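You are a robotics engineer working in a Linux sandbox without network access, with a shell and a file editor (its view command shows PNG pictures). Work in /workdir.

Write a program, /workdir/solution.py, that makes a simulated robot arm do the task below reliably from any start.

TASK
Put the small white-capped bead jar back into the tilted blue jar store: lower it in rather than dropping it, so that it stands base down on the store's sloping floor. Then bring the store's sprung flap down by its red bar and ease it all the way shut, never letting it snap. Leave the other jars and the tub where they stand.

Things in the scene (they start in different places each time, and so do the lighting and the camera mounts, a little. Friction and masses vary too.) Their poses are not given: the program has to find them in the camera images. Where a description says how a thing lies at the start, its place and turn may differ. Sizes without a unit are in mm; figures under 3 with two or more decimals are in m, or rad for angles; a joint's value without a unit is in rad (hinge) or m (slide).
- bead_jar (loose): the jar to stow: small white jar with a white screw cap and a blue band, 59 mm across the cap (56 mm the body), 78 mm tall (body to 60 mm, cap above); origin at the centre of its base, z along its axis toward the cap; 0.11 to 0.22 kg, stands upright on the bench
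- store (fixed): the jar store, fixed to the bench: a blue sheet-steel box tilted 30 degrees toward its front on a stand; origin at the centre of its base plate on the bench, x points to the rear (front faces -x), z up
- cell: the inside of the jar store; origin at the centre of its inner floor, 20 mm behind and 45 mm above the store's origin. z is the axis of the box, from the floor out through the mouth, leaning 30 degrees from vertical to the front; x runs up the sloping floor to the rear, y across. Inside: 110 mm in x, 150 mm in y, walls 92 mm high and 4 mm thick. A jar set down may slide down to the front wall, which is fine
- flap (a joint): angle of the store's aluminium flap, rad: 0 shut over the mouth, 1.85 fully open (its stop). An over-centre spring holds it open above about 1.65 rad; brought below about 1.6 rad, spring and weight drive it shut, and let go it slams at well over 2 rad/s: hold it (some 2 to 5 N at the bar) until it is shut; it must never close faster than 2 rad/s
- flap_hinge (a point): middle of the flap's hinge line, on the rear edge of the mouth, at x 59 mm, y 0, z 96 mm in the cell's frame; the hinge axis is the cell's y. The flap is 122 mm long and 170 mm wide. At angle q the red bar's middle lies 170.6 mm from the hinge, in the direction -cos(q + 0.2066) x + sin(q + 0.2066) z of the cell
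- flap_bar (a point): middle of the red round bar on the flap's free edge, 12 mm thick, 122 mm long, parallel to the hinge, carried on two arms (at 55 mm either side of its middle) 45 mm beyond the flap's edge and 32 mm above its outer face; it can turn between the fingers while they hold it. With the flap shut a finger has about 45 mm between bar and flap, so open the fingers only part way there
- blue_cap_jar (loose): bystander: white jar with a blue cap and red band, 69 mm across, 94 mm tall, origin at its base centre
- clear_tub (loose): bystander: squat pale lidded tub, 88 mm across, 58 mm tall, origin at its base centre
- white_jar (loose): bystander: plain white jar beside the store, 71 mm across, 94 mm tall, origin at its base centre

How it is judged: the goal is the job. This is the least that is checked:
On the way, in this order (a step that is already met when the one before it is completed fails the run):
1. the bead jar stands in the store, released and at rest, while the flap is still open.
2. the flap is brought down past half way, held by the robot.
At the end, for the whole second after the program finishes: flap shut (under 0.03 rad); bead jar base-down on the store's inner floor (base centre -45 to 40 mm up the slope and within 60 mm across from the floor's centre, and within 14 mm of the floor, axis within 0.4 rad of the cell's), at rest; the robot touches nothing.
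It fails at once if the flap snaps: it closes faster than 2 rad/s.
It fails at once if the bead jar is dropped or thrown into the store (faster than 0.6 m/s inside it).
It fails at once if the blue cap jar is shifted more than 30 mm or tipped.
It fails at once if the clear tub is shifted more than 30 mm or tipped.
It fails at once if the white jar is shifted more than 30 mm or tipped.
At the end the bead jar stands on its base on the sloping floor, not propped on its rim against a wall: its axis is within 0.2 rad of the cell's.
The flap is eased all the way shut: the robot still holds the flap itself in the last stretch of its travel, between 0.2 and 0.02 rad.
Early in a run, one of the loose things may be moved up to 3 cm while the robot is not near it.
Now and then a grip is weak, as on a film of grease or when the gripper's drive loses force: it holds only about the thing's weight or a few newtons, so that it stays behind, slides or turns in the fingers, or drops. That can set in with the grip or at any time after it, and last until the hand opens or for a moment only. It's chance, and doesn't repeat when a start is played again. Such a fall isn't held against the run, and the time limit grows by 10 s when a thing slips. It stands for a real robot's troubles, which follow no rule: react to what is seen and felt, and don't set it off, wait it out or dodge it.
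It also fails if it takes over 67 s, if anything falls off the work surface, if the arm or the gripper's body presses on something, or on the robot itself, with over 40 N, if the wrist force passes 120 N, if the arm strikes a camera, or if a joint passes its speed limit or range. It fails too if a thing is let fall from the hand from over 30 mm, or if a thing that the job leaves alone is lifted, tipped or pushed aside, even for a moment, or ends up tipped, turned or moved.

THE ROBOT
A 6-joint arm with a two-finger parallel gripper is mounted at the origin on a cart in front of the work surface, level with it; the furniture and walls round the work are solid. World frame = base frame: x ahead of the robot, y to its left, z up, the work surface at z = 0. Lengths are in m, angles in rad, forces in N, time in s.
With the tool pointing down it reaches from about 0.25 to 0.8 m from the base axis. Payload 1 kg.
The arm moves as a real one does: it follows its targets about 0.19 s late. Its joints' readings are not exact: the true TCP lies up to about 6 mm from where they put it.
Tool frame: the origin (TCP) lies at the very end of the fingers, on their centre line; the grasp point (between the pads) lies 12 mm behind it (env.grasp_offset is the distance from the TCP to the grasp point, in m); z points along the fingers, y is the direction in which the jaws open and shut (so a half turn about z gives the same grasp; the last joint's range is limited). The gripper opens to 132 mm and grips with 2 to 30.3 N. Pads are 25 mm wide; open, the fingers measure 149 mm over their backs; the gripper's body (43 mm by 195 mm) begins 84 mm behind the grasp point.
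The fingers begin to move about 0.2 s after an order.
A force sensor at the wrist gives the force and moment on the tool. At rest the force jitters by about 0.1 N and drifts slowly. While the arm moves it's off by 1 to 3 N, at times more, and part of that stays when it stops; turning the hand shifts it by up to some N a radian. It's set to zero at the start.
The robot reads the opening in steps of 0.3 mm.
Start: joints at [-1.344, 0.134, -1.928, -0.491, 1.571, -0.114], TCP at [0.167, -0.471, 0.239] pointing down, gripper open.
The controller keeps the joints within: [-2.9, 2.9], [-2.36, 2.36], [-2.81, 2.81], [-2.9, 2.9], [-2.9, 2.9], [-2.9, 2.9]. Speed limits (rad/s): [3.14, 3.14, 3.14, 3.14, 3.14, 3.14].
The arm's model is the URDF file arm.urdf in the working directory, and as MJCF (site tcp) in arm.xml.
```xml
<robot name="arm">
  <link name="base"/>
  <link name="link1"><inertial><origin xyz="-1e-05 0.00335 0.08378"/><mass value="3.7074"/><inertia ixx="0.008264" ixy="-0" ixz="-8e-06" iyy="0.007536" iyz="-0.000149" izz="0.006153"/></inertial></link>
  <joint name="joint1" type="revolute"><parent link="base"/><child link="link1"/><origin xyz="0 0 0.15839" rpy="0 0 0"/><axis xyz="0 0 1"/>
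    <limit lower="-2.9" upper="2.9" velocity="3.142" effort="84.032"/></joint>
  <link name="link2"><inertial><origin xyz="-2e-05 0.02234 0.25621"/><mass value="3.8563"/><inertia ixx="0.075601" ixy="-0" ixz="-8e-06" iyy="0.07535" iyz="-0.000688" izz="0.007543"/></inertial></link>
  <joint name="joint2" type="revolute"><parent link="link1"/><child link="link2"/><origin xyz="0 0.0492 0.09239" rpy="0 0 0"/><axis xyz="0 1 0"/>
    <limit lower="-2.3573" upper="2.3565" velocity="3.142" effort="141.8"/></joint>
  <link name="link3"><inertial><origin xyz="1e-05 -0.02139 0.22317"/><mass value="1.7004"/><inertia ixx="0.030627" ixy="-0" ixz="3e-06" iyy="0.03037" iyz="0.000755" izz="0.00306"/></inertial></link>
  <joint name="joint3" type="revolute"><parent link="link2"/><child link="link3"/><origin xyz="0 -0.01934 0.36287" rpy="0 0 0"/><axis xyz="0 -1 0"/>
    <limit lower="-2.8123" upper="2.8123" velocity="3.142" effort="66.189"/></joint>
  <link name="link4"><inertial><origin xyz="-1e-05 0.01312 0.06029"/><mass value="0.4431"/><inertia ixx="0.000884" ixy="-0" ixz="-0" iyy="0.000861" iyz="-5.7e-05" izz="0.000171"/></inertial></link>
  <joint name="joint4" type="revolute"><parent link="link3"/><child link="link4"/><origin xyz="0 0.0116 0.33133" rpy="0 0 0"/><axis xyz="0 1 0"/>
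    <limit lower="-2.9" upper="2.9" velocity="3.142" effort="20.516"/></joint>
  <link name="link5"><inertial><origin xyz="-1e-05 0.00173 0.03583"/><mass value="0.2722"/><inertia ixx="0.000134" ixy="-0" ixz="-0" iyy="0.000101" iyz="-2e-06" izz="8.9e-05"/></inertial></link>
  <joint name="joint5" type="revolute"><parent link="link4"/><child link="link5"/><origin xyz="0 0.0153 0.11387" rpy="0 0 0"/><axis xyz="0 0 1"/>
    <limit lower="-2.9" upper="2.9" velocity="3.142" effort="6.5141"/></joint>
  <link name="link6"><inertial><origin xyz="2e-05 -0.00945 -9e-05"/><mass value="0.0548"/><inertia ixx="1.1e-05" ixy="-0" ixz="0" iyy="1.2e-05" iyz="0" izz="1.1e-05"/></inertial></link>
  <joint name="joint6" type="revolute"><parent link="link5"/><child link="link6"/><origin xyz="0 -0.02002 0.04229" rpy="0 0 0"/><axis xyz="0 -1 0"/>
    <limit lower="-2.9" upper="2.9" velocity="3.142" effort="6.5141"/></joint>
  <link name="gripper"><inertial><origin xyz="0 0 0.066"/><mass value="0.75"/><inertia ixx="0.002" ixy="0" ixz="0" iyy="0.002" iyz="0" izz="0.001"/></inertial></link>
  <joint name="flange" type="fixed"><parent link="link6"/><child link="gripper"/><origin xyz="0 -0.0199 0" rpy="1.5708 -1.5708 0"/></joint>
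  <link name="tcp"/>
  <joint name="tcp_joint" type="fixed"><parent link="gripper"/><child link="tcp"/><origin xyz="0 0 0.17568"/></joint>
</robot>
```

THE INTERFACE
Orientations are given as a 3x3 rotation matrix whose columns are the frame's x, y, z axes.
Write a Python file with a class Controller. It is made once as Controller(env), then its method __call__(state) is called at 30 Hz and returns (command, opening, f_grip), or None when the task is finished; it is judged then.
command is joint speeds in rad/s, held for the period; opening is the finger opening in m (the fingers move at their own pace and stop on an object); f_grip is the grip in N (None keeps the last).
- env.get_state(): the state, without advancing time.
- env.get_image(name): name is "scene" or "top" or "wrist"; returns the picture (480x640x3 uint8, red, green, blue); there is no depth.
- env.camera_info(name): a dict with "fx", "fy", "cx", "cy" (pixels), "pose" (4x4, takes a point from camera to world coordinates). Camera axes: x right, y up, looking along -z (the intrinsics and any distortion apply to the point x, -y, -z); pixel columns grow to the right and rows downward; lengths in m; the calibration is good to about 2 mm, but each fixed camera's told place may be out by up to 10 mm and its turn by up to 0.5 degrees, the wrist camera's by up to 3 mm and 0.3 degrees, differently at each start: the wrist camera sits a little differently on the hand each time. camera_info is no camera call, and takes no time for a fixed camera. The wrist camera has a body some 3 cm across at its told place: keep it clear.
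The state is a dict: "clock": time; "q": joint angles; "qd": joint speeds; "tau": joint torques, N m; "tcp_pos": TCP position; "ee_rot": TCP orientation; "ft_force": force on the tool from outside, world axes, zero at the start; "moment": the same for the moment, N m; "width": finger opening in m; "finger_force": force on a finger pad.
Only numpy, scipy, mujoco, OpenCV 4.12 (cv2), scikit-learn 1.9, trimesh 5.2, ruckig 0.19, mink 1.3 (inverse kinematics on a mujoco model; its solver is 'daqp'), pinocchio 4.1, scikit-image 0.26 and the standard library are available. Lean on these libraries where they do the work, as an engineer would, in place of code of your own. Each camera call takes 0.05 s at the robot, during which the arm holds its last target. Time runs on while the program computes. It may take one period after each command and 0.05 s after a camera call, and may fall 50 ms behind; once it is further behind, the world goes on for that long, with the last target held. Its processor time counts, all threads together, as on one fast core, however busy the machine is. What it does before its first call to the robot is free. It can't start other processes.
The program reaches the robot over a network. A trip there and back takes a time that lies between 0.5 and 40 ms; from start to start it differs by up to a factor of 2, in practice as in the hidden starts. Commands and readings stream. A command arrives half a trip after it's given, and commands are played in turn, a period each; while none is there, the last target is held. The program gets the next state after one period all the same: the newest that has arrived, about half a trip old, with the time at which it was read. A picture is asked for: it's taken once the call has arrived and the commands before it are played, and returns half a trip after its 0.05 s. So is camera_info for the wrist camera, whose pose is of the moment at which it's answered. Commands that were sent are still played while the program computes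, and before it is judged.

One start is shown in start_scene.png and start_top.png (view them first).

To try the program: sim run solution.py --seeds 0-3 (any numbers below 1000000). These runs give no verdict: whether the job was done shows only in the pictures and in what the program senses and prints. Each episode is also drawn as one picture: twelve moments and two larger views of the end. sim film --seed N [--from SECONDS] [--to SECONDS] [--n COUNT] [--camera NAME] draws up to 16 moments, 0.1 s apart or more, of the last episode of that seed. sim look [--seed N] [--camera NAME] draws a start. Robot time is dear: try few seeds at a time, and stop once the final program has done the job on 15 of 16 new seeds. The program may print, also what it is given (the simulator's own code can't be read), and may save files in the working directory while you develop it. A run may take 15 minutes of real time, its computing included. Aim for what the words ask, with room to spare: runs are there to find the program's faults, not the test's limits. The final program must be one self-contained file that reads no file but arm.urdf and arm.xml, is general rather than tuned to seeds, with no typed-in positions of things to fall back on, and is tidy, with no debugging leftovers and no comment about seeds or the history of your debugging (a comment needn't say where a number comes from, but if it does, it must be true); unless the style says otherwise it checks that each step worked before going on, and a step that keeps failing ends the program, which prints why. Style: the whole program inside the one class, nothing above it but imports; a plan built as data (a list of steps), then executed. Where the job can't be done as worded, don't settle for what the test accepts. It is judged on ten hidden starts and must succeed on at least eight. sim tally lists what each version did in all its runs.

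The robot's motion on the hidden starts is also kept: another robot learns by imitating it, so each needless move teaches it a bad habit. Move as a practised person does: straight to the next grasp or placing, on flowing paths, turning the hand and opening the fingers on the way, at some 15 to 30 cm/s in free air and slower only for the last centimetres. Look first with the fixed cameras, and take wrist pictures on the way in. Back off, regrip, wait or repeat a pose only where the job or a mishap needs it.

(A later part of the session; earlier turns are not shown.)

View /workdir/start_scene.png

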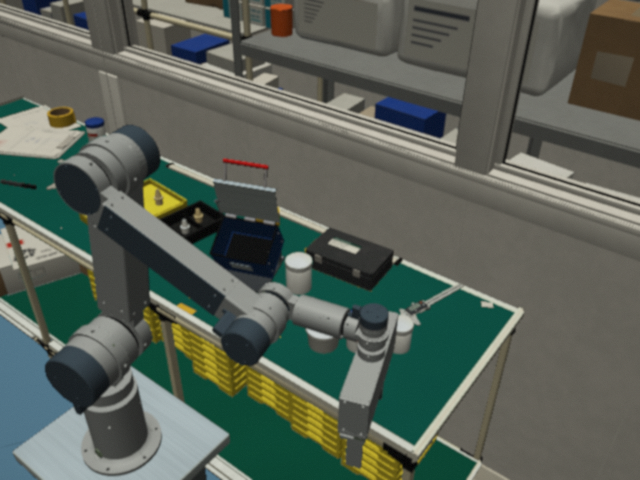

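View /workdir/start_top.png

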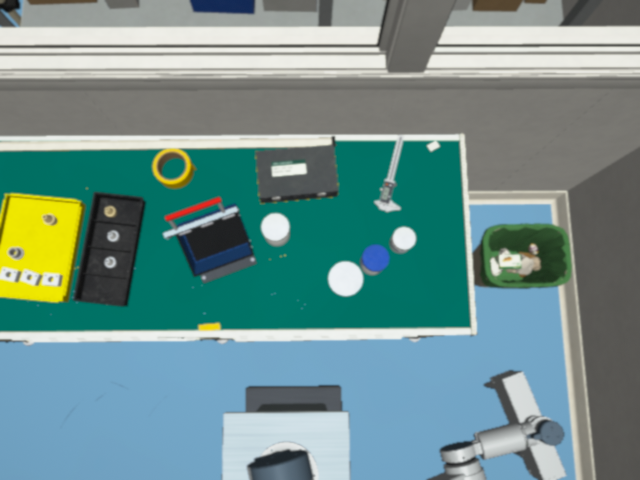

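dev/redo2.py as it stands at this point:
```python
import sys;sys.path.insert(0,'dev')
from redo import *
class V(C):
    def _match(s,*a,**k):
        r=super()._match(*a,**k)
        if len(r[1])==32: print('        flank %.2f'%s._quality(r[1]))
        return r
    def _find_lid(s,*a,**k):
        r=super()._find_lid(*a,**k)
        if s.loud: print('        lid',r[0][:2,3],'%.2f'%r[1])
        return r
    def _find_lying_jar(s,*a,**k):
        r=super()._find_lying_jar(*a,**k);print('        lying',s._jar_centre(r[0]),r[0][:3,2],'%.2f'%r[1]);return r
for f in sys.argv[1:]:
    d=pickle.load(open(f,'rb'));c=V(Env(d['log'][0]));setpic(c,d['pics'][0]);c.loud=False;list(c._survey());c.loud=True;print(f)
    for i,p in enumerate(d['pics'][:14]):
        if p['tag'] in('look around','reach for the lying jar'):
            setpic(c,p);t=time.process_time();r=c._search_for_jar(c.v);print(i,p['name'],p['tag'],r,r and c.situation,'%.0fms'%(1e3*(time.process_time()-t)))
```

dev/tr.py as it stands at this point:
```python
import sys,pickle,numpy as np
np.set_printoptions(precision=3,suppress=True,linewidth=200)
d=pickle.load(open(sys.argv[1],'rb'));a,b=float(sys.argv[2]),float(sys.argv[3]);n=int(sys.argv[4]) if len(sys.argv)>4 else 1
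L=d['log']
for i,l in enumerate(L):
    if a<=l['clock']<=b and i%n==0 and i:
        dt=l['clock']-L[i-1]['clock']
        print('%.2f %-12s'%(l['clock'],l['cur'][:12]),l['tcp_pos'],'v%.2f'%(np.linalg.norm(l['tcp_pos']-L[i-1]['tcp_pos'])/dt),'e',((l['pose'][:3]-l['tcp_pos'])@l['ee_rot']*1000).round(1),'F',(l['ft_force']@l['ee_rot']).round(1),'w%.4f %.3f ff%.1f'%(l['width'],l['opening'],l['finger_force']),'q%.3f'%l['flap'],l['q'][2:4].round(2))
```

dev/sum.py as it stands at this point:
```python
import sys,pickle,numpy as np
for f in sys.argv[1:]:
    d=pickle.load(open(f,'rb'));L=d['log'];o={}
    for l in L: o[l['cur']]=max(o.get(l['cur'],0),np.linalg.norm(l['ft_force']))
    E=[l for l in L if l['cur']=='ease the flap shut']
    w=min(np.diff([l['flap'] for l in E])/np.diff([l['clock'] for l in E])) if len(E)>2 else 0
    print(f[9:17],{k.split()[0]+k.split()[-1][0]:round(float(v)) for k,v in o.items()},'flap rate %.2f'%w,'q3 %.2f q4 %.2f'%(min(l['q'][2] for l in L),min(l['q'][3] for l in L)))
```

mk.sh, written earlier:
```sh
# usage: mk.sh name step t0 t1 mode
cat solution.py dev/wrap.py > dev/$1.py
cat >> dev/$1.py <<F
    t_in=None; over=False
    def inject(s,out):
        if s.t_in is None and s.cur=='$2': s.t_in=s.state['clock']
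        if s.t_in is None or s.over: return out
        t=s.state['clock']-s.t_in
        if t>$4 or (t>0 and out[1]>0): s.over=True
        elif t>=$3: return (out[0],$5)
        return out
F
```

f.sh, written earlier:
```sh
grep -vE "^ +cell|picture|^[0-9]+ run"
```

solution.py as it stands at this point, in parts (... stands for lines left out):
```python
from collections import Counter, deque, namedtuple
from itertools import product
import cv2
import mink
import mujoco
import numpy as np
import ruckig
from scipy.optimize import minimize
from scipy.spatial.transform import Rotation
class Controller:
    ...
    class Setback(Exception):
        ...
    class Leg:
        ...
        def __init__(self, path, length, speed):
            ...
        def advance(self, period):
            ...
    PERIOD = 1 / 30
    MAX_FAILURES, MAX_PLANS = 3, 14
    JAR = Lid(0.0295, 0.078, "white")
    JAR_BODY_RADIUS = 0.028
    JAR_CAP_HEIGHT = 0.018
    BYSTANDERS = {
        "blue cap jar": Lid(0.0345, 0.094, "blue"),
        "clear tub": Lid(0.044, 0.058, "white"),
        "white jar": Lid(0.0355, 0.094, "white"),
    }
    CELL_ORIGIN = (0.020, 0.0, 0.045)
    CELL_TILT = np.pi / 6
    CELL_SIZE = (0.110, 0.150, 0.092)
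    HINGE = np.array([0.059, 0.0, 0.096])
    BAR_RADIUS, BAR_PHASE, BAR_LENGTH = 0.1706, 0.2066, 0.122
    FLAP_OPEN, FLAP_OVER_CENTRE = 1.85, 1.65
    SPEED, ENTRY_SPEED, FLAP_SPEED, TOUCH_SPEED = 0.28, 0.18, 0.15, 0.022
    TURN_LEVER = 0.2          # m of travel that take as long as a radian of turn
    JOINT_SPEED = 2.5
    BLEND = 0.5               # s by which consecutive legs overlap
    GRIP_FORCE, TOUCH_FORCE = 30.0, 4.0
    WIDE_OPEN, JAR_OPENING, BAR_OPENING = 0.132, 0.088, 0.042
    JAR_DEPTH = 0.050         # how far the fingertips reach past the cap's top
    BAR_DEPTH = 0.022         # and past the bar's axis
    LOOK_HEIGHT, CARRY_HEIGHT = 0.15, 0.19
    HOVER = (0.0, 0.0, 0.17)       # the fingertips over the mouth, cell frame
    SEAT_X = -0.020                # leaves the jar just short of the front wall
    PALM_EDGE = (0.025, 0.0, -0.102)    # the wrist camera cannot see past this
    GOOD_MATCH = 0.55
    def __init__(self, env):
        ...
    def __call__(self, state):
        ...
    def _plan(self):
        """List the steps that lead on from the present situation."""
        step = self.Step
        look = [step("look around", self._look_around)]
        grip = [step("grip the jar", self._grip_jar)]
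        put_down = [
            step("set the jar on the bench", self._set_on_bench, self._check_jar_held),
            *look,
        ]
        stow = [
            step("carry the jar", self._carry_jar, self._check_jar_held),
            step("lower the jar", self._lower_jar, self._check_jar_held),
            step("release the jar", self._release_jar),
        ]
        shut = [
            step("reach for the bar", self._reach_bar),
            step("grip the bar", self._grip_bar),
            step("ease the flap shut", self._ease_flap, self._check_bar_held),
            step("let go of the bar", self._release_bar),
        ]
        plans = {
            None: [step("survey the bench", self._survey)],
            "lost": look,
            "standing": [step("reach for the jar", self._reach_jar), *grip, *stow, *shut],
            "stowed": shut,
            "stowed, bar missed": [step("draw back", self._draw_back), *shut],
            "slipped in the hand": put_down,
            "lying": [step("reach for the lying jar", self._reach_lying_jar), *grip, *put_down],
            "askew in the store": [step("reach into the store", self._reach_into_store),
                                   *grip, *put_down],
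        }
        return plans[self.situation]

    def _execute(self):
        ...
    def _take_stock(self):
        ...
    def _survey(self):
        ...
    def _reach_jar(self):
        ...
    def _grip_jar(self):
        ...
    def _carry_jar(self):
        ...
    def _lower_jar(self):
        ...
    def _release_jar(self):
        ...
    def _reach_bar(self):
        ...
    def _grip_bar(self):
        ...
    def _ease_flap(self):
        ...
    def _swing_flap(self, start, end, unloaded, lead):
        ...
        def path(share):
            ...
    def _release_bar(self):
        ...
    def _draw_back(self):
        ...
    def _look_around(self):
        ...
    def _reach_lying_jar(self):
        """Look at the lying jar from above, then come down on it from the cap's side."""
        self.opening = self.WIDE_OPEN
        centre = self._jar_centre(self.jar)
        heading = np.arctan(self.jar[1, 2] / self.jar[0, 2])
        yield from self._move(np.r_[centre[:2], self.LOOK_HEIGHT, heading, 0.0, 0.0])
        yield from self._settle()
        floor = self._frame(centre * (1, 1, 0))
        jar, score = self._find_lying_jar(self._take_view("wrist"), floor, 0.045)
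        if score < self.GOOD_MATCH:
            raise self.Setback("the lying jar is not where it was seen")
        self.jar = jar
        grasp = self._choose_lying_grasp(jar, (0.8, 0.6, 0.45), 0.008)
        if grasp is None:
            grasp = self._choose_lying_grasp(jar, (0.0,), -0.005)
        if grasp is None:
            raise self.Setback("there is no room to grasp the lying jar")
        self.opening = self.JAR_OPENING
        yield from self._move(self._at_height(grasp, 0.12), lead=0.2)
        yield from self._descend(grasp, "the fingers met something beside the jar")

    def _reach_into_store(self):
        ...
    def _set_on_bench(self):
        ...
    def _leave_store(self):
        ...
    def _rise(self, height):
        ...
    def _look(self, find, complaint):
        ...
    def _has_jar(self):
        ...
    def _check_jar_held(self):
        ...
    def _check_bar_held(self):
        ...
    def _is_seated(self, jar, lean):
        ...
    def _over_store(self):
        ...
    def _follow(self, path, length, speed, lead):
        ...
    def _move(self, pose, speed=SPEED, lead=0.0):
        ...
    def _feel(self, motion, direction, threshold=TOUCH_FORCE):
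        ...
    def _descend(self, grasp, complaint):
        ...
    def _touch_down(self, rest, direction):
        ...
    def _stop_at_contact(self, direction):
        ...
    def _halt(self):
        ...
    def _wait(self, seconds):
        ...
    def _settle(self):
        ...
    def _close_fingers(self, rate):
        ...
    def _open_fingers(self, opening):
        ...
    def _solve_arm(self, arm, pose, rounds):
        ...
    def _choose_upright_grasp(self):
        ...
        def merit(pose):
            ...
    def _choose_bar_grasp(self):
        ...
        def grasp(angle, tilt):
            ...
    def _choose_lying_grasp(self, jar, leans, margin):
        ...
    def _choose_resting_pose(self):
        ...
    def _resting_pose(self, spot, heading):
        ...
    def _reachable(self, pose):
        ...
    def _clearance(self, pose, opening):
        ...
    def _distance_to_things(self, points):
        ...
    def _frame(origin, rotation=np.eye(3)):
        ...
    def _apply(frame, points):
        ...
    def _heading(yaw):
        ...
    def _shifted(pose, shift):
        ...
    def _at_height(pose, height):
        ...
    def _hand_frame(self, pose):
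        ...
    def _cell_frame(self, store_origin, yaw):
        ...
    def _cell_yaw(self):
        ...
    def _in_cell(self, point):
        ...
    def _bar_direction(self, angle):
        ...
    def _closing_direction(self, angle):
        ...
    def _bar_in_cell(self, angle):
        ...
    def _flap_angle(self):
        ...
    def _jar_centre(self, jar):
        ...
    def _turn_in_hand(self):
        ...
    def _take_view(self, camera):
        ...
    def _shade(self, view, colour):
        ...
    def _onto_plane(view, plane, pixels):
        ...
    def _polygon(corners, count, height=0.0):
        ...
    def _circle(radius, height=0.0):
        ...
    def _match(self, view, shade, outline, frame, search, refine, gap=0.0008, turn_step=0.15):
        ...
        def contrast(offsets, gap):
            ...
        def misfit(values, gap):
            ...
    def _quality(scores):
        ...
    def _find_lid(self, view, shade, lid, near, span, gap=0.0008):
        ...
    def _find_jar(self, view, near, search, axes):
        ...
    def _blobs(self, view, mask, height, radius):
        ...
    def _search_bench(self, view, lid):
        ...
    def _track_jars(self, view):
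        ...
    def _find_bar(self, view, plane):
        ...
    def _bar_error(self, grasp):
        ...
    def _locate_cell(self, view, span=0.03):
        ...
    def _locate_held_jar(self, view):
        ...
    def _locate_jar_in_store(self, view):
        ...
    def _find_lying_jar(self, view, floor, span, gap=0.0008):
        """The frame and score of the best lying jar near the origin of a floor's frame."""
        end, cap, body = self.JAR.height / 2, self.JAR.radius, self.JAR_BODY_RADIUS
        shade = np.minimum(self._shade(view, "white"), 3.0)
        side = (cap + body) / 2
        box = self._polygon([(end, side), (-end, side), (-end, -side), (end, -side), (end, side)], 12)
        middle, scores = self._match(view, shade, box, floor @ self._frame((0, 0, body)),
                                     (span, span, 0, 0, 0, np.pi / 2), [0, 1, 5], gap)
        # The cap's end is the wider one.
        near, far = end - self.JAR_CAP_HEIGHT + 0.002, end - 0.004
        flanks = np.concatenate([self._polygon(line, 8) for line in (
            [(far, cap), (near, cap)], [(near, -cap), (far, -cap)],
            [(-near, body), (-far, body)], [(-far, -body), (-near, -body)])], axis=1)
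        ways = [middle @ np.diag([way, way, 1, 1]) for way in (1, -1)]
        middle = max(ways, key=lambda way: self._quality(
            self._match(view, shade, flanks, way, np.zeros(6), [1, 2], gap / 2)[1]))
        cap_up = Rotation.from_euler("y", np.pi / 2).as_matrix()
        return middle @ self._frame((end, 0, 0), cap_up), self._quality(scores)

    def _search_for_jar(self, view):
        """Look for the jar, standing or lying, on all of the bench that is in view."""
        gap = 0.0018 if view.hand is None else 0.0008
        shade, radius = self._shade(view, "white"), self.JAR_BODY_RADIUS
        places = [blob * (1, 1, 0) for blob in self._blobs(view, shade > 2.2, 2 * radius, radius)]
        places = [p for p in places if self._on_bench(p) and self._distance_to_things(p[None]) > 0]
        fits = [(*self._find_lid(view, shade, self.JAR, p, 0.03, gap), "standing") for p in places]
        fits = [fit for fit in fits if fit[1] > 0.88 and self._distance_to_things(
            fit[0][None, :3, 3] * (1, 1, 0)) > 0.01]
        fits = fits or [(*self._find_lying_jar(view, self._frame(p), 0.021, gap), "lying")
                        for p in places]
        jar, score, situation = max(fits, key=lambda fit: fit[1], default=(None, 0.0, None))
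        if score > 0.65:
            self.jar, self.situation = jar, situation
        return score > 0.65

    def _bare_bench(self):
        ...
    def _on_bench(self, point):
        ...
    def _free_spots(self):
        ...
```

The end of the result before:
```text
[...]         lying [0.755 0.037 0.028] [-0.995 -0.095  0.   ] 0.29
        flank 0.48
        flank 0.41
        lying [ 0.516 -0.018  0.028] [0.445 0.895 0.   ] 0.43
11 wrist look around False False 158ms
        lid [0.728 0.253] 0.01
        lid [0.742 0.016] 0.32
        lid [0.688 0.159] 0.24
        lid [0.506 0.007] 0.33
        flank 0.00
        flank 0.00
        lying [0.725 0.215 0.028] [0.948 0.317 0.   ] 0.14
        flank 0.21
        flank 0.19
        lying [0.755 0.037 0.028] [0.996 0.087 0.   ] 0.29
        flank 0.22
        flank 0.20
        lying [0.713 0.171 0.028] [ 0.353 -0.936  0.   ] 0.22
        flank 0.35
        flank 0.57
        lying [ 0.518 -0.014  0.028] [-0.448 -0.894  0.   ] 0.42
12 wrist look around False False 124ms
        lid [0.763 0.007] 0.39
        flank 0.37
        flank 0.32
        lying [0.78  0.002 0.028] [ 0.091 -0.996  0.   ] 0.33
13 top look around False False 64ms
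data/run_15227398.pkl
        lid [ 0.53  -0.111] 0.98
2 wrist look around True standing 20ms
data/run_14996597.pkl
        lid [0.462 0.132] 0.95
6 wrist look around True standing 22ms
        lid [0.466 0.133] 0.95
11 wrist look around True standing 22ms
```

```bash
cd /workdir; python - <<'E'
s=open('solution.py').read()
def rep(a,b,n=1):
    global s
    assert s.count(a)>=1,a
    s=s.replace(a,b)
rep('''(end, -side), (end, side)], 12)
''','''(end, -side), (end, side)], 12)
        box[0, :, 2] = np.sqrt(np.maximum(side ** 2 - box[0, :, 1] ** 2, 0))   # round ends
''')
rep('''        if score > 0.65:
            self.jar, self.situation = jar, situation
        return score > 0.65
''','''        if score > 0.6:
            self.jar, self.situation = jar, situation
        return score > 0.6
''')
i=s.index("        centre = self._jar_centre(self.jar)\n        heading");j=s.index("        if grasp is None:\n            grasp = self._choose_lying")
s=s[:i]+'''        heading = np.arctan(self.jar[1, 2] / self.jar[0, 2])
        above = self._jar_centre(self.jar) - 0.05 * self._heading(heading)
        yield from self._move(np.r_[above[:2], self.LOOK_HEIGHT, heading, 0.0, 0.0])
        yield from self._settle()
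        if not self._search_for_jar(self._take_view("wrist")) or self.situation != "lying":
            raise self.Setback("the jar is not lying where it was seen")
        grasp = self._choose_lying_grasp(self.jar, (0.8, 0.6, 0.45), 0.008)
'''+s[j:]
rep("self._choose_lying_grasp(jar, (0.0,), -0.005)","self._choose_lying_grasp(self.jar, (0.0,), -0.005)")
open('solution.py','w').write(s)
E
OMP_NUM_THREADS=1 python dev/redo2.py data/run_15260090.pkl | grep -E "^[0-9]|lying.* 0\.[5-9][0-9]$"
cat > dev/mkall.sh <<'E'
cat solution.py dev/wrap.py > dev/t.py
bash dev/mk.sh iA 'carry the jar' 0 0.6 '0.064,30'; bash dev/mk.sh iB 'carry the jar' 1.3 1.7 '0.062,30'; bash dev/mk.sh iC 'lower the jar' 0.35 0.75 '0.062,30'; bash dev/mk.sh iD 'ease the flap shut' 0.3 99 '0.0,2';  bash dev/mk.sh iE 'ease the flap shut' 1.2 1.6 '0.06,30'; bash dev/mk.sh iF 'carry the jar' 0.6 1.0 '0.062,30'
E
bash dev/mkall.sh; (sim run dev/iB.py --seeds 10-10; sim run dev/iC.py --seeds 11-11; sim run dev/iD.py --seeds 12-12) | bash dev/f.sh
```

```text
        lying [ 0.537 -0.047  0.028] [-0.057  0.998  0.   ] 0.76
2 wrist look around True lying 87ms
        lying [ 0.543 -0.049  0.028] [-0.023  1.     0.   ] 0.91
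3 top look around True lying 153ms
        lying [ 0.35  -0.157  0.028] [-0.001  1.     0.   ] 0.53
        lying [ 0.548 -0.052  0.028] [-0.021  1.     0.   ] 0.74
4 wrist reach for the lying jar True lying 83ms
        lying [ 0.527 -0.071  0.028] [-0.072  0.997  0.   ] 0.81
7 wrist look around True lying 85ms
        lying [ 0.523 -0.068  0.028] [-0.088  0.996  0.   ] 0.95
8 top look around True lying 171ms
        lying [ 0.527 -0.071  0.028] [-0.099  0.995  0.   ] 0.87
9 wrist reach for the lying jar True lying 59ms
        lying [ 0.526 -0.071  0.028] [-0.091  0.996  0.   ] 0.81
12 wrist look around True lying 100ms
        lying [ 0.522 -0.068  0.028] [-0.054  0.999  0.   ] 0.95
13 top look around True lying 190ms
seed 10: ran (43.08 s)
  peaks (forces smoothed over 0.04 s; joint_speed as a share of its limit): {'wrist_N': 22.81, 'joint_speed': 0.61}
  printed:
    'carry the jar' failed: the jar is not in the fingers.
    The jar stands in the store and the flap is shut.
    0.00 survey the bench
    0.00 reach for the jar
    2.88 grip the jar
    3.31 carry the jar
    5.34 look around
    6.94 reach for the lying jar
    10.08 grip the jar
    10.52 set the jar on the bench
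    13.78 look around
    15.32 reach for the lying jar
    19.96 grip the jar
    20.39 set the jar on the bench
    24.62 look around
    26.93 reach for the jar
    29.07 grip the jar
    29.51 carry the jar
       held True [ -4.9  -3.3 -40.2] turn -0.01
    31.91 lower the jar
       held True [ -4.8  -3.3 -40.3] turn -0.01
    33.62 release the jar
       instore True stowed cap [-25.8  -0.9  77.8] lean 0.012
    34.65 reach for the bar
       bar err [ 3.4 -5.7  0. ]
    36.96 grip the bar
    37.56 ease the flap shut
    40.46 let go of the bar
       shut at 0.009 tilt 0.60
       bar err [ 4.3 -2.8  0. ]
    data/run_15508505.pkl
seed 11: ran (16.52 s, 0.06 s of it while the program computed)
  peaks (forces smoothed over 0.04 s; joint_speed as a share of its limit): {'wrist_N': 55.54, 'joint_speed': 0.56}
  printed:
    The jar stands in the store and the flap is shut.
    0.00 survey the bench
    0.00 reach for the jar
    3.60 grip the jar
    4.03 carry the jar
       held True [ -3.   -0.6 -38.9] turn -0.01
    5.90 lower the jar
       held True [-11.9  -0.6 -11.8] turn -0.01
    6.95 release the jar
       instore True stowed cap [-24.6  -0.5  79.3] lean 0.021
    7.87 reach for the bar
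       bar err [ 3.4  4.5 -0. ]
    10.18 grip the bar
    10.78 ease the flap shut
    13.91 let go of the bar
       shut at -0.011 tilt 0.60
       bar err [ 0.7  0.3 -0. ]
    data/run_15525279.pkl
seed 12: ran (24.46 s)
  peaks (forces smoothed over 0.04 s; joint_speed as a share of its limit): {'wrist_N': 37.4, 'joint_speed': 0.45}
  printed:
    'ease the flap shut' failed: the flap was not felt to shut.
    The jar stands in the store and the flap is shut.
    0.00 survey the bench
    0.00 reach for the jar
    3.01 grip the jar
    3.44 carry the jar
       held True [  0.6  -1.5 -42. ] turn -0.01
    5.91 lower the jar
       held True [  0.9  -1.5 -42.3] turn -0.02
    7.66 release the jar
       instore True stowed cap [-26.    0.4  77.4] lean 0.011
    8.68 reach for the bar
       bar err [ 4.6 -2.4 -0. ]
    10.98 grip the bar
    11.58 ease the flap shut
    15.25 draw back
    16.18 reach for the bar
       bar err [ 4.5 -0.7  0. ]
    17.34 grip the bar
    17.94 ease the flap shut
    21.84 let go of the bar
       shut at 0.047 tilt 0.60
       bar err [ 7.4 -0.7 -0. ]
    data/run_15544160.pkl
```

```bash
cd /workdir; python dev/tr.py data/run_15544160.pkl 11.5 15.4 2;  python dev/tr.py data/run_15544160.pkl 20.9 22.3 2; python dev/tr.py data/run_15525279.pkl 6.3 7.3 1; python dev/sum.py data/run_155*; sim film --seed 10 --from 5 --to 30 --n 16 --camera scene
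```

```text
11.52 grip the bar [0.58  0.227 0.309] v0.00 e [-0.   0.6  0.9] F [-0.  -0.  -0.6] w0.0153 0.000 ff0.0 q1.838 [-1.93 -1.24]
11.58 ease the fla [0.581 0.227 0.309] v0.00 e [-0.   0.9  1. ] F [-0.7 -0.1  1.1] w0.0116 0.000 ff30.0 q1.839 [-1.92 -1.24]
11.65 ease the fla [0.581 0.227 0.309] v0.00 e [-0.   1.6  0.5] F [-0.6 -0.9 -0.9] w0.0116 0.000 ff30.0 q1.840 [-1.92 -1.24]
11.72 ease the fla [0.581 0.227 0.309] v0.00 e [-0.   4.2 -1.1] F [-0.6 -1.2 -1. ] w0.0116 0.000 ff30.0 q1.840 [-1.92 -1.24]
11.78 ease the fla [0.581 0.227 0.309] v0.00 e [-0.   9.7 -4.2] F [-0.6 -0.8 -0.7] w0.0116 0.000 ff30.0 q1.840 [-1.92 -1.24]
11.85 ease the fla [0.581 0.227 0.309] v0.00 e [-0.  17.4 -8.3] F [-0.1 -1.8 -1.1] w0.0116 0.000 ff30.0 q1.839 [-1.93 -1.24]
11.92 ease the fla [0.578 0.227 0.309] v0.06 e [  0.3  24.  -11.3] F [ 0.  -3.5  1.4] w0.0124 0.000 ff1.1 q1.824 [-1.93 -1.25]
11.98 ease the fla [0.572 0.225 0.308] v0.10 e [  1.1  27.9 -12.2] F [ 1.5 -2.5 -2. ] w0.0118 0.000 ff2.8 q1.788 [-1.96 -1.26]
12.05 ease the fla [0.565 0.222 0.307] v0.13 e [  1.4  30.1 -11.5] F [ 1.7 -1.4 -2.2] w0.0118 0.000 ff1.7 q1.740 [-1.98 -1.27]
12.12 ease the fla [0.556 0.219 0.305] v0.14 e [  1.6  31.5 -10.3] F [ 1.6 -1.5 -1.9] w0.0118 0.000 ff1.9 q1.687 [-2.01 -1.28]
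12.18 ease the fla [0.548 0.215 0.303] v0.15 e [ 1.7 32.3 -8.8] F [ 1.8 -0.3 -1.6] w0.0118 0.000 ff2.0 q1.631 [-2.05 -1.29]
12.25 ease the fla [0.539 0.211 0.3  ] v0.15 e [ 1.8 32.7 -7.2] F [ 1.3 -0.2 -1.6] w0.0118 0.000 ff2.0 q1.573 [-2.08 -1.31]
12.32 ease the fla [0.53  0.208 0.296] v0.15 e [ 1.8 32.9 -5.5] F [ 1.2 -0.1 -1. ] w0.0118 0.000 ff2.0 q1.514 [-2.11 -1.32]
12.38 ease the fla [0.522 0.204 0.292] v0.15 e [ 1.9 33.  -3.8] F [1.2 0.6 0.3] w0.0118 0.000 ff2.0 q1.455 [-2.15 -1.34]
12.45 ease the fla [0.514 0.2   0.287] v0.15 e [ 1.9 32.8 -2.1] F [0.8 0.2 0.8] w0.0118 0.000 ff2.0 q1.395 [-2.18 -1.36]
12.52 ease the fla [0.506 0.197 0.282] v0.15 e [ 1.9 32.6 -0.4] F [0.7 0.4 1.2] w0.0118 0.000 ff2.1 q1.336 [-2.21 -1.38]
12.58 ease the fla [0.498 0.194 0.277] v0.15 e [ 2.  32.4  1.4] F [-0.6  0.1  1.5] w0.0118 0.000 ff2.1 q1.276 [-2.24 -1.41]
12.65 ease the fla [0.49  0.19  0.271] v0.15 e [ 2.  32.1  3.3] F [0.6 0.3 1.4] w0.0116 0.000 ff2.1 q1.217 [-2.27 -1.43]
12.72 ease the fla [0.483 0.187 0.264] v0.15 e [ 2.1 31.7  5.2] F [-0.6  1.2  2.5] w0.0116 0.000 ff2.1 q1.158 [-2.31 -1.46]
12.78 ease the fla [0.476 0.184 0.258] v0.14 e [ 2.1 31.6  7.9] F [-0.4  0.6  4.6] w0.0118 0.000 ff2.1 q1.102 [-2.34 -1.49]
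12.85 ease the fla [0.47  0.182 0.253] v0.13 e [ 2.1 32.1 11. ] F [0.1 0.5 2.5] w0.0118 0.000 ff2.0 q1.051 [-2.36 -1.53]
12.92 ease the fla [0.464 0.179 0.246] v0.14 e [ 2.1 32.1 13.3] F [0.2 1.  0.5] w0.0118 0.000 ff2.0 q0.997 [-2.39 -1.57]
12.98 ease the fla [0.459 0.177 0.238] v0.15 e [ 2.1 31.7 15.1] F [-0.6  0.4  1.2] w0.0118 0.000 ff2.0 q0.942 [-2.42 -1.61]
13.05 ease the fla [0.454 0.175 0.23 ] v0.15 e [ 2.1 30.9 16.7] F [-0.2  0.8  0.9] w0.0118 0.000 ff2.0 q0.884 [-2.44 -1.65]
13.12 ease the fla [0.45  0.173 0.221] v0.15 e [ 2.1 29.9 18.2] F [-1.   1.2  1.1] w0.0118 0.000 ff2.0 q0.825 [-2.46 -1.69]
13.18 ease the fla [0.446 0.171 0.212] v0.15 e [ 2.1 28.9 19.7] F [-0.6  1.4  1.3] w0.0118 0.000 ff2.0 q0.767 [-2.48 -1.74]
13.25 ease the fla [0.442 0.169 0.203] v0.15 e [ 2.1 27.8 21.1] F [-0.   0.8  1. ] w0.0118 0.000 ff2.0 q0.709 [-2.5  -1.79]
13.32 ease the fla [0.439 0.168 0.194] v0.15 e [ 2.1 26.7 22.5] F [-1.2  0.9  2.4] w0.0118 0.000 ff2.0 q0.651 [-2.52 -1.84]
13.38 ease the fla [0.436 0.167 0.184] v0.15 e [ 2.1 25.4 23.9] F [-1.1  1.   1.7] w0.0118 0.000 ff2.1 q0.592 [-2.53 -1.89]
13.45 ease the fla [0.434 0.166 0.174] v0.15 e [ 2.1 24.  25.1] F [-1.2  1.5  1.4] w0.0116 0.000 ff2.1 q0.534 [-2.54 -1.94]
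13.52 ease the fla [0.433 0.165 0.164] v0.15 e [ 2.1 22.5 26.3] F [-0.7  1.9  1.1] w0.0113 0.000 ff2.1 q0.475 [-2.54 -1.99]
13.58 ease the fla [0.432 0.165 0.154] v0.15 e [ 2.1 20.9 27.4] F [-0.8  1.3  1.5] w0.0113 0.000 ff2.0 q0.416 [-2.55 -2.04]
13.65 ease the fla [0.431 0.165 0.144] v0.15 e [ 2.1 19.1 28.2] F [-0.9  1.4  1.3] w0.0110 0.000 ff2.0 q0.357 [-2.55 -2.09]
13.72 ease the fla [0.43  0.164 0.134] v0.15 e [ 2.2 15.8 27.9] F [ 1.1 -3.   4.1] w0.0118 0.000 ff2.5 q0.297 [-2.55 -2.14]
13.78 ease the fla [0.43  0.164 0.124] v0.15 e [ 2.2 12.1 24.8] F [-0.1 -3.4  4.5] w0.0118 0.000 ff2.4 q0.239 [-2.54 -2.18]
13.85 ease the fla [0.431 0.165 0.115] v0.14 e [ 2.2  8.6 19.4] F [-2.2 -2.6  3.2] w0.0116 0.000 ff2.2 q0.184 [-2.53 -2.21]
13.92 ease the fla [0.432 0.165 0.106] v0.11 e [ 2.2  5.4 13.9] F [-4.1 -3.8  3.5] w0.0118 0.000 ff2.1 q0.136 [-2.52 -2.24]
13.98 ease the fla [0.433 0.165 0.1  ] v0.08 e [1.8 3.1 9.8] F [-1.5 -0.1  0.9] w0.0118 0.000 ff1.3 q0.100 [-2.52 -2.26]
14.05 ease the fla [0.434 0.165 0.096] v0.05 e [1.6 1.5 7.4] F [-1.5  0.1  2.2] w0.0118 0.000 ff1.8 q0.076 [-2.51 -2.27]
14.12 ease the fla [0.434 0.165 0.094] v0.04 e [1.5 1.1 6.4] F [-3.6  1.1  1.6] w0.0118 0.000 ff2.0 q0.061 [-2.51 -2.28]
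14.18 ease the fla [0.435 0.166 0.092] v0.03 e [1.4 0.8 5.8] F [-3.9  3.1  1.1] w0.0118 0.000 ff2.0 q0.049 [-2.5  -2.28]
14.25 ease the fla [0.436 0.166 0.09 ] v0.03 e [1.3 0.7 5.5] F [-4.3  4.2  1.3] w0.0118 0.000 ff2.0 q0.038 [-2.5  -2.29]
14.32 ease the fla [0.436 0.166 0.088] v0.02 e [1.  0.7 5.3] F [-4.9  4.5  0.2] w0.0121 0.000 ff2.0 q0.029 [-2.5  -2.29]
14.38 ease the fla [0.437 0.166 0.087] v0.02 e [0.8 0.9 5.2] F [-4.6  3.9  0.7] w0.0126 0.000 ff2.0 q0.020 [-2.49 -2.3 ]
14.45 ease the fla [0.438 0.165 0.086] v0.02 e [0.2 1.3 5.5] F [-2.   4.2 -3.9] w0.0129 0.000 ff2.0 q0.014 [-2.49 -2.3 ]
14.52 ease the fla [0.438 0.165 0.085] v0.02 e [-0.2  1.5  5.7] F [-1.2  4.4 -4.4] w0.0124 0.000 ff2.0 q0.006 [-2.49 -2.31]
14.58 ease the fla [0.439 0.165 0.084] v0.02 e [-0.4  1.8  5.7] F [-1.3  2.9 -2.4] w0.0113 0.000 ff1.6 q-0.002 [-2.48 -2.31]
14.65 ease the fla [0.44  0.165 0.083] v0.02 e [-0.6  2.2  5.7] F [-1.1  2.2 -3.9] w0.0110 0.000 ff2.0 q-0.010 [-2.48 -2.31]
14.72 ease the fla [0.441 0.166 0.081] v0.02 e [-0.8  2.6  5.6] F [-1.   0.9 -4.1] w0.0110 0.000 ff2.0 q-0.018 [-2.48 -2.32]
14.78 ease the fla [0.442 0.166 0.08 ] v0.02 e [-1.   3.   5.6] F [-0.6 -0.4 -4.5] w0.0110 0.000 ff2.0 q-0.026 [-2.47 -2.32]
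14.85 ease the fla [0.442 0.166 0.079] v0.02 e [-1.2  3.5  5.5] F [-0.8 -2.3 -4.6] w0.0110 0.000 ff2.0 q-0.034 [-2.47 -2.32]
14.92 ease the fla [0.443 0.166 0.078] v0.02 e [-1.4  3.9  5.5] F [-0.7 -3.3 -4.8] w0.0113 0.000 ff2.0 q-0.043 [-2.47 -2.33]
14.98 ease the fla [0.444 0.166 0.076] v0.02 e [-1.4  4.   5.5] F [-0.1 -3.5 -4.4] w0.0118 0.000 ff2.0 q-0.051 [-2.46 -2.33]
15.05 ease the fla [0.444 0.166 0.075] v0.02 e [-1.4  4.   5.5] F [-0.2 -3.5 -4.5] w0.0126 0.000 ff2.0 q-0.060 [-2.46 -2.33]
15.12 ease the fla [0.444 0.167 0.074] v0.02 e [-1.3  3.8  4.9] F [-0.3 -3.5 -4.2] w0.0134 0.000 ff2.0 q-0.068 [-2.46 -2.33]
15.18 ease the fla [0.445 0.167 0.072] v0.02 e [-1.3  3.4  3.5] F [-0.6 -3.2 -4.4] w0.0142 0.000 ff2.0 q-0.077 [-2.45 -2.34]
15.25 draw back    [0.445 0.167 0.071] v0.02 e [ 0.  -0.2 -0.6] F [-0.1 -3.  -4.2] w0.0150 0.036 ff2.0 q-0.084 [-2.45 -2.34]
15.32 draw back    [0.447 0.168 0.072] v0.01 e [-0.   2.  -0.7] F [ -3.    1.4 -16.8] w0.0108 0.036 ff30.0 q-0.083 [-2.45 -2.34]
15.38 draw back    [0.447 0.168 0.072] v0.00 e [-0.   2.  -0.7] F [ -3.    0.5 -17.9] w0.0108 0.036 ff30.0 q-0.083 [-2.45 -2.34]
20.91 ease the fla [0.429 0.161 0.165] v0.15 e [-0.5 27.7 28.4] F [ 4.2  0.3 -0.8] w0.0116 0.000 ff30.0 q0.474 [-2.56 -2.04]
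20.98 ease the fla [0.429 0.161 0.154] v0.15 e [-0.4 25.9 29.3] F [ 4.9  0.5 -0.7] w0.0116 0.000 ff30.0 q0.416 [-2.56 -2.09]
21.04 ease the fla [0.428 0.161 0.144] v0.15 e [-0.4 23.3 29.6] F [ 5.6 -6.6  4.5] w0.0116 0.000 ff30.0 q0.357 [-2.56 -2.14]
21.11 ease the fla [0.428 0.161 0.134] v0.15 e [-0.3 19.9 27.9] F [ 5.1 -5.1  2.4] w0.0116 0.000 ff30.0 q0.300 [-2.56 -2.18]
21.18 ease the fla [0.428 0.161 0.124] v0.15 e [-0.2 15.7 22.9] F [ 3.5 -4.2  1.9] w0.0116 0.000 ff30.0 q0.242 [-2.55 -2.22]
21.24 ease the fla [0.429 0.162 0.115] v0.13 e [-0.2 12.1 17.2] F [ 2.  -4.2  2.5] w0.0116 0.000 ff30.0 q0.190 [-2.54 -2.25]
21.31 ease the fla [0.43  0.162 0.108] v0.10 e [-0.1  9.5 12.3] F [-0.3 -4.6  2.1] w0.0116 0.000 ff30.0 q0.150 [-2.53 -2.27]
21.38 ease the fla [0.431 0.162 0.104] v0.06 e [-0.1  8.1  9.4] F [-1.7 -4.3  2. ] w0.0116 0.000 ff30.0 q0.123 [-2.53 -2.29]
21.44 ease the fla [0.432 0.163 0.101] v0.04 e [-0.1  7.4  8. ] F [-2.4 -4.1  1.5] w0.0116 0.000 ff30.0 q0.105 [-2.52 -2.3 ]
21.51 ease the fla [0.432 0.163 0.098] v0.03 e [-0.1  7.   7.4] F [-1.3 -4.6  1.9] w0.0116 0.000 ff30.0 q0.093 [-2.52 -2.31]
21.57 ease the fla [0.433 0.163 0.097] v0.03 e [-0.1  6.8  7.1] F [-1.3 -5.3  1.9] w0.0116 0.000 ff30.0 q0.082 [-2.52 -2.31]
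21.64 ease the fla [0.433 0.163 0.095] v0.02 e [-0.   6.7  6.8] F [-1.  -5.3  1. ] w0.0116 0.000 ff30.0 q0.072 [-2.51 -2.32]
21.71 ease the fla [0.434 0.163 0.094] v0.02 e [-0.   6.6  6.8] F [-1.1 -4.9  1.2] w0.0116 0.000 ff30.0 q0.063 [-2.51 -2.32]
21.77 ease the fla [0.434 0.164 0.092] v0.02 e [-0.   6.5  6.7] F [-1.3 -4.5  1.2] w0.0116 0.000 ff30.0 q0.055 [-2.51 -2.32]
21.84 let go of th [0.434 0.164 0.091] v0.02 e [ 0.  -0.3 -1. ] F [-1.2 -3.3 -8.5] w0.0116 0.036 ff30.0 q0.047 [-2.51 -2.33]
21.91 let go of th [0.435 0.164 0.091] v0.00 e [-0.  -0.3 -1.1] F [ -1.3  -3.3 -20.3] w0.0116 0.036 ff30.0 q0.046 [-2.51 -2.34]
21.98 let go of th [0.435 0.164 0.091] v0.00 e [-0.  -0.3 -1.1] F [ -1.6  -1.3 -19.2] w0.0116 0.036 ff30.0 q0.046 [-2.51 -2.33]
22.04 let go of th [0.435 0.164 0.091] v0.00 e [-0.  -0.3 -1. ] F [ -1.2   4.3 -10. ] w0.0116 0.036 ff30.0 q0.047 [-2.51 -2.32]
22.11 let go of th [0.435 0.164 0.091] v0.01 e [-0.1 -0.2 -1. ] F [-0.6 -0.2  0.3] w0.0197 0.036 ff0.0 q0.047 [-2.51 -2.3 ]
22.18 let go of th [0.435 0.164 0.092] v0.01 e [-0.1  0.4 -1.4] F [-0.5 -0.  -0.2] w0.0313 0.036 ff0.0 q0.051 [-2.51 -2.3 ]
22.24 let go of th [0.435 0.164 0.092] v0.00 e [-0.1  0.6 -4.2] F [-0.6  0.3 -0.2] w0.0347 0.036 ff0.0 q0.052 [-2.51 -2.3 ]
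6.32 lower the ja [0.516 0.176 0.184] v0.12 e [-0.1 -2.7 37.5] F [-1.1 -0.2  0.9] w0.0552 0.000 ff30.0 q0.777 [-2.25 -1.61]
6.35 lower the ja [0.518 0.178 0.18 ] v0.14 e [-1.3 -1.8 38.9] F [-1.   0.4  1. ] w0.0552 0.000 ff30.0 q0.757 [-2.24 -1.62]
6.38 lower the ja [0.52  0.18  0.175] v0.16 e [-2.3 -1.1 39.6] F [-1.   0.1  0.9] w0.0552 0.000 ff30.0 q0.730 [-2.24 -1.63]
6.42 lower the ja [0.523 0.181 0.17 ] v0.17 e [-3.1 -0.7 39.9] F [-0.6 -0.7  1.7] w0.0552 0.000 ff30.0 q0.697 [-2.23 -1.64]
6.45 lower the ja [0.525 0.182 0.165] v0.18 e [-3.6 -0.4 39.9] F [-1.2 -0.2  0.8] w0.0552 0.000 ff30.0 q0.658 [-2.22 -1.66]
6.48 lower the ja [0.528 0.183 0.16 ] v0.18 e [-3.9 -0.2 39.9] F [-1.4 -0.9  1.5] w0.0552 0.000 ff30.0 q0.612 [-2.22 -1.67]
6.52 lower the ja [0.53  0.184 0.154] v0.18 e [-4.2 -0.1 39.9] F [ 0.3 -0.3 -0.2] w0.0579 0.000 ff0.0 q0.564 [-2.21 -1.68]
6.55 lower the ja [0.532 0.184 0.149] v0.18 e [-4.7 -0.1 40. ] F [ 0.1 -0.7 -0.4] w0.0600 0.000 ff0.0 q0.513 [-2.2 -1.7]
6.58 lower the ja [0.535 0.185 0.144] v0.18 e [-5.  -0.  40.1] F [ 0.3 -0.4 -0.3] w0.0610 0.000 ff0.0 q0.456 [-2.19 -1.71]
6.62 lower the ja [0.537 0.186 0.138] v0.18 e [-5.1 -0.  40.1] F [ 0.2 -1.1 -0.2] w0.0615 0.000 ff0.0 q0.393 [-2.18 -1.72]
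6.65 lower the ja [0.539 0.187 0.133] v0.18 e [-5.2 -0.  40. ] F [ 0.4 -0.5 -0. ] w0.0618 0.000 ff0.0 q0.325 [-2.18 -1.73]
6.68 lower the ja [0.541 0.187 0.127] v0.18 e [-5.2 -0.  39.5] F [ 0.3 -0.3 -0. ] w0.0618 0.000 ff0.0 q0.253 [-2.17 -1.75]
6.72 lower the ja [0.544 0.188 0.122] v0.18 e [-5.1 -0.  38.6] F [ 0.3 -0.2  0.5] w0.0621 0.000 ff0.0 q0.177 [-2.16 -1.76]
6.75 lower the ja [0.546 0.189 0.116] v0.18 e [-4.9 -0.  37. ] F [ 0.5 -0.5 -1.1] w0.0621 0.000 ff0.0 q0.097 [-2.15 -1.77]
6.78 lower the ja [0.548 0.189 0.111] v0.18 e [-4.5 -0.1 34.7] F [ 0.3 -0.4  0.2] w0.0621 0.000 ff0.0 q0.016 [-2.14 -1.78]
6.82 lower the ja [0.55  0.19  0.105] v0.18 e [-4.1 -0.1 31.5] F [ 0.4 -1.6  0.6] w0.0621 0.000 ff0.0 q-0.065 [-2.13 -1.79]
6.85 lower the ja [0.552 0.191 0.1  ] v0.17 e [-3.4 -0.1 27.9] F [ 0.  -0.4 -0.5] w0.0621 0.000 ff0.1 q-0.144 [-2.12 -1.8 ]
6.88 lower the ja [0.554 0.191 0.095] v0.16 e [-2.8 -0.1 24.2] F [ 0.9 -0.4 -1. ] w0.0621 0.000 ff0.1 q-0.216 [-2.11 -1.81]
6.92 lower the ja [0.556 0.192 0.09 ] v0.15 e [-2.1 -0.  20.5] F [ 1.1 -0.8 -0.7] w0.0592 0.000 ff0.3 q-0.282 [-2.11 -1.81]
6.95 release the  [0.557 0.192 0.088] v0.10 e [ 0.  0. -1.] F [-13.5   0.7 -54.9] w0.0558 0.080 ff30.4 q-0.325 [-2.1  -1.82]
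7.03 release the  [0.563 0.194 0.088] v0.07 e [-5.4 -0.1 -3.6] F [ -4.4  -1.1 -57.8] w0.0558 0.080 ff30.5 q-0.369 [-2.08 -1.85]
7.07 release the  [0.564 0.194 0.088] v0.05 e [-6.1 -0.1 -5. ] F [ -3.   -0.1 -54.8] w0.0558 0.080 ff30.0 q-0.390 [-2.08 -1.85]
7.10 release the  [0.565 0.195 0.087] v0.01 e [-6.3 -0.1 -5.4] F [ -3.7  -0.4 -46.4] w0.0555 0.080 ff29.9 q-0.395 [-2.08 -1.85]
7.13 release the  [0.564 0.194 0.087] v0.01 e [-6.1 -0.1 -5.2] F [  4.2  -0.1 -20.8] w0.0555 0.080 ff30.0 q-0.392 [-2.08 -1.85]
7.17 release the  [0.563 0.194 0.087] v0.04 e [-4.7 -0.  -5.1] F [ 1.2 -0.3 -7.7] w0.0555 0.080 ff30.0 q-0.388 [-2.08 -1.84]
7.20 release the  [0.561 0.194 0.086] v0.06 e [-2.7  0.1 -4.9] F [-0.6 -0.2  0.2] w0.0555 0.080 ff30.0 q-0.382 [-2.09 -1.83]
7.23 release the  [0.56  0.193 0.086] v0.05 e [-1.2  0.3 -4.2] F [-0.4 -0.1  0.5] w0.0584 0.080 ff0.0 q-0.370 [-2.09 -1.83]
7.27 release the  [0.559 0.193 0.086] v0.03 e [-0.6  0.4 -3.3] F [ 0.4 -0.5  0.2] w0.0639 0.080 ff0.0 q-0.356 [-2.09 -1.82]
7.30 release the  [0.558 0.193 0.087] v0.03 e [-0.2  0.5 -2.7] F [-0.   0.  -0.6] w0.0705 0.080 ff0.0 q-0.345 [-2.1  -1.82]
15508505 {'reachj': 2, 'gripj': 5, 'carryj': 4, 'looka': 17, 'setb': 4, 'lowerj': 3, 'releasej': 25, 'reachb': 2, 'gripb': 1, 'eases': 15, 'letb': 23} flap rate -0.92 q3 -2.56 q4 -2.25
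15525279 {'reachj': 2, 'gripj': 3, 'carryj': 4, 'lowerj': 2, 'releasej': 58, 'reachb': 2, 'gripb': 1, 'eases': 13, 'letb': 22} flap rate -0.91 q3 -2.55 q4 -2.26
15544160 {'reachj': 2, 'gripj': 1, 'carryj': 4, 'lowerj': 2, 'releasej': 30, 'reachb': 1, 'gripb': 22, 'eases': 40, 'drawb': 18, 'letb': 21} flap rate -1.02 q3 -2.63 q4 -2.34
picture: /workdir/pics/part_2_10.png
```

View /workdir/pics/part_2_10.png

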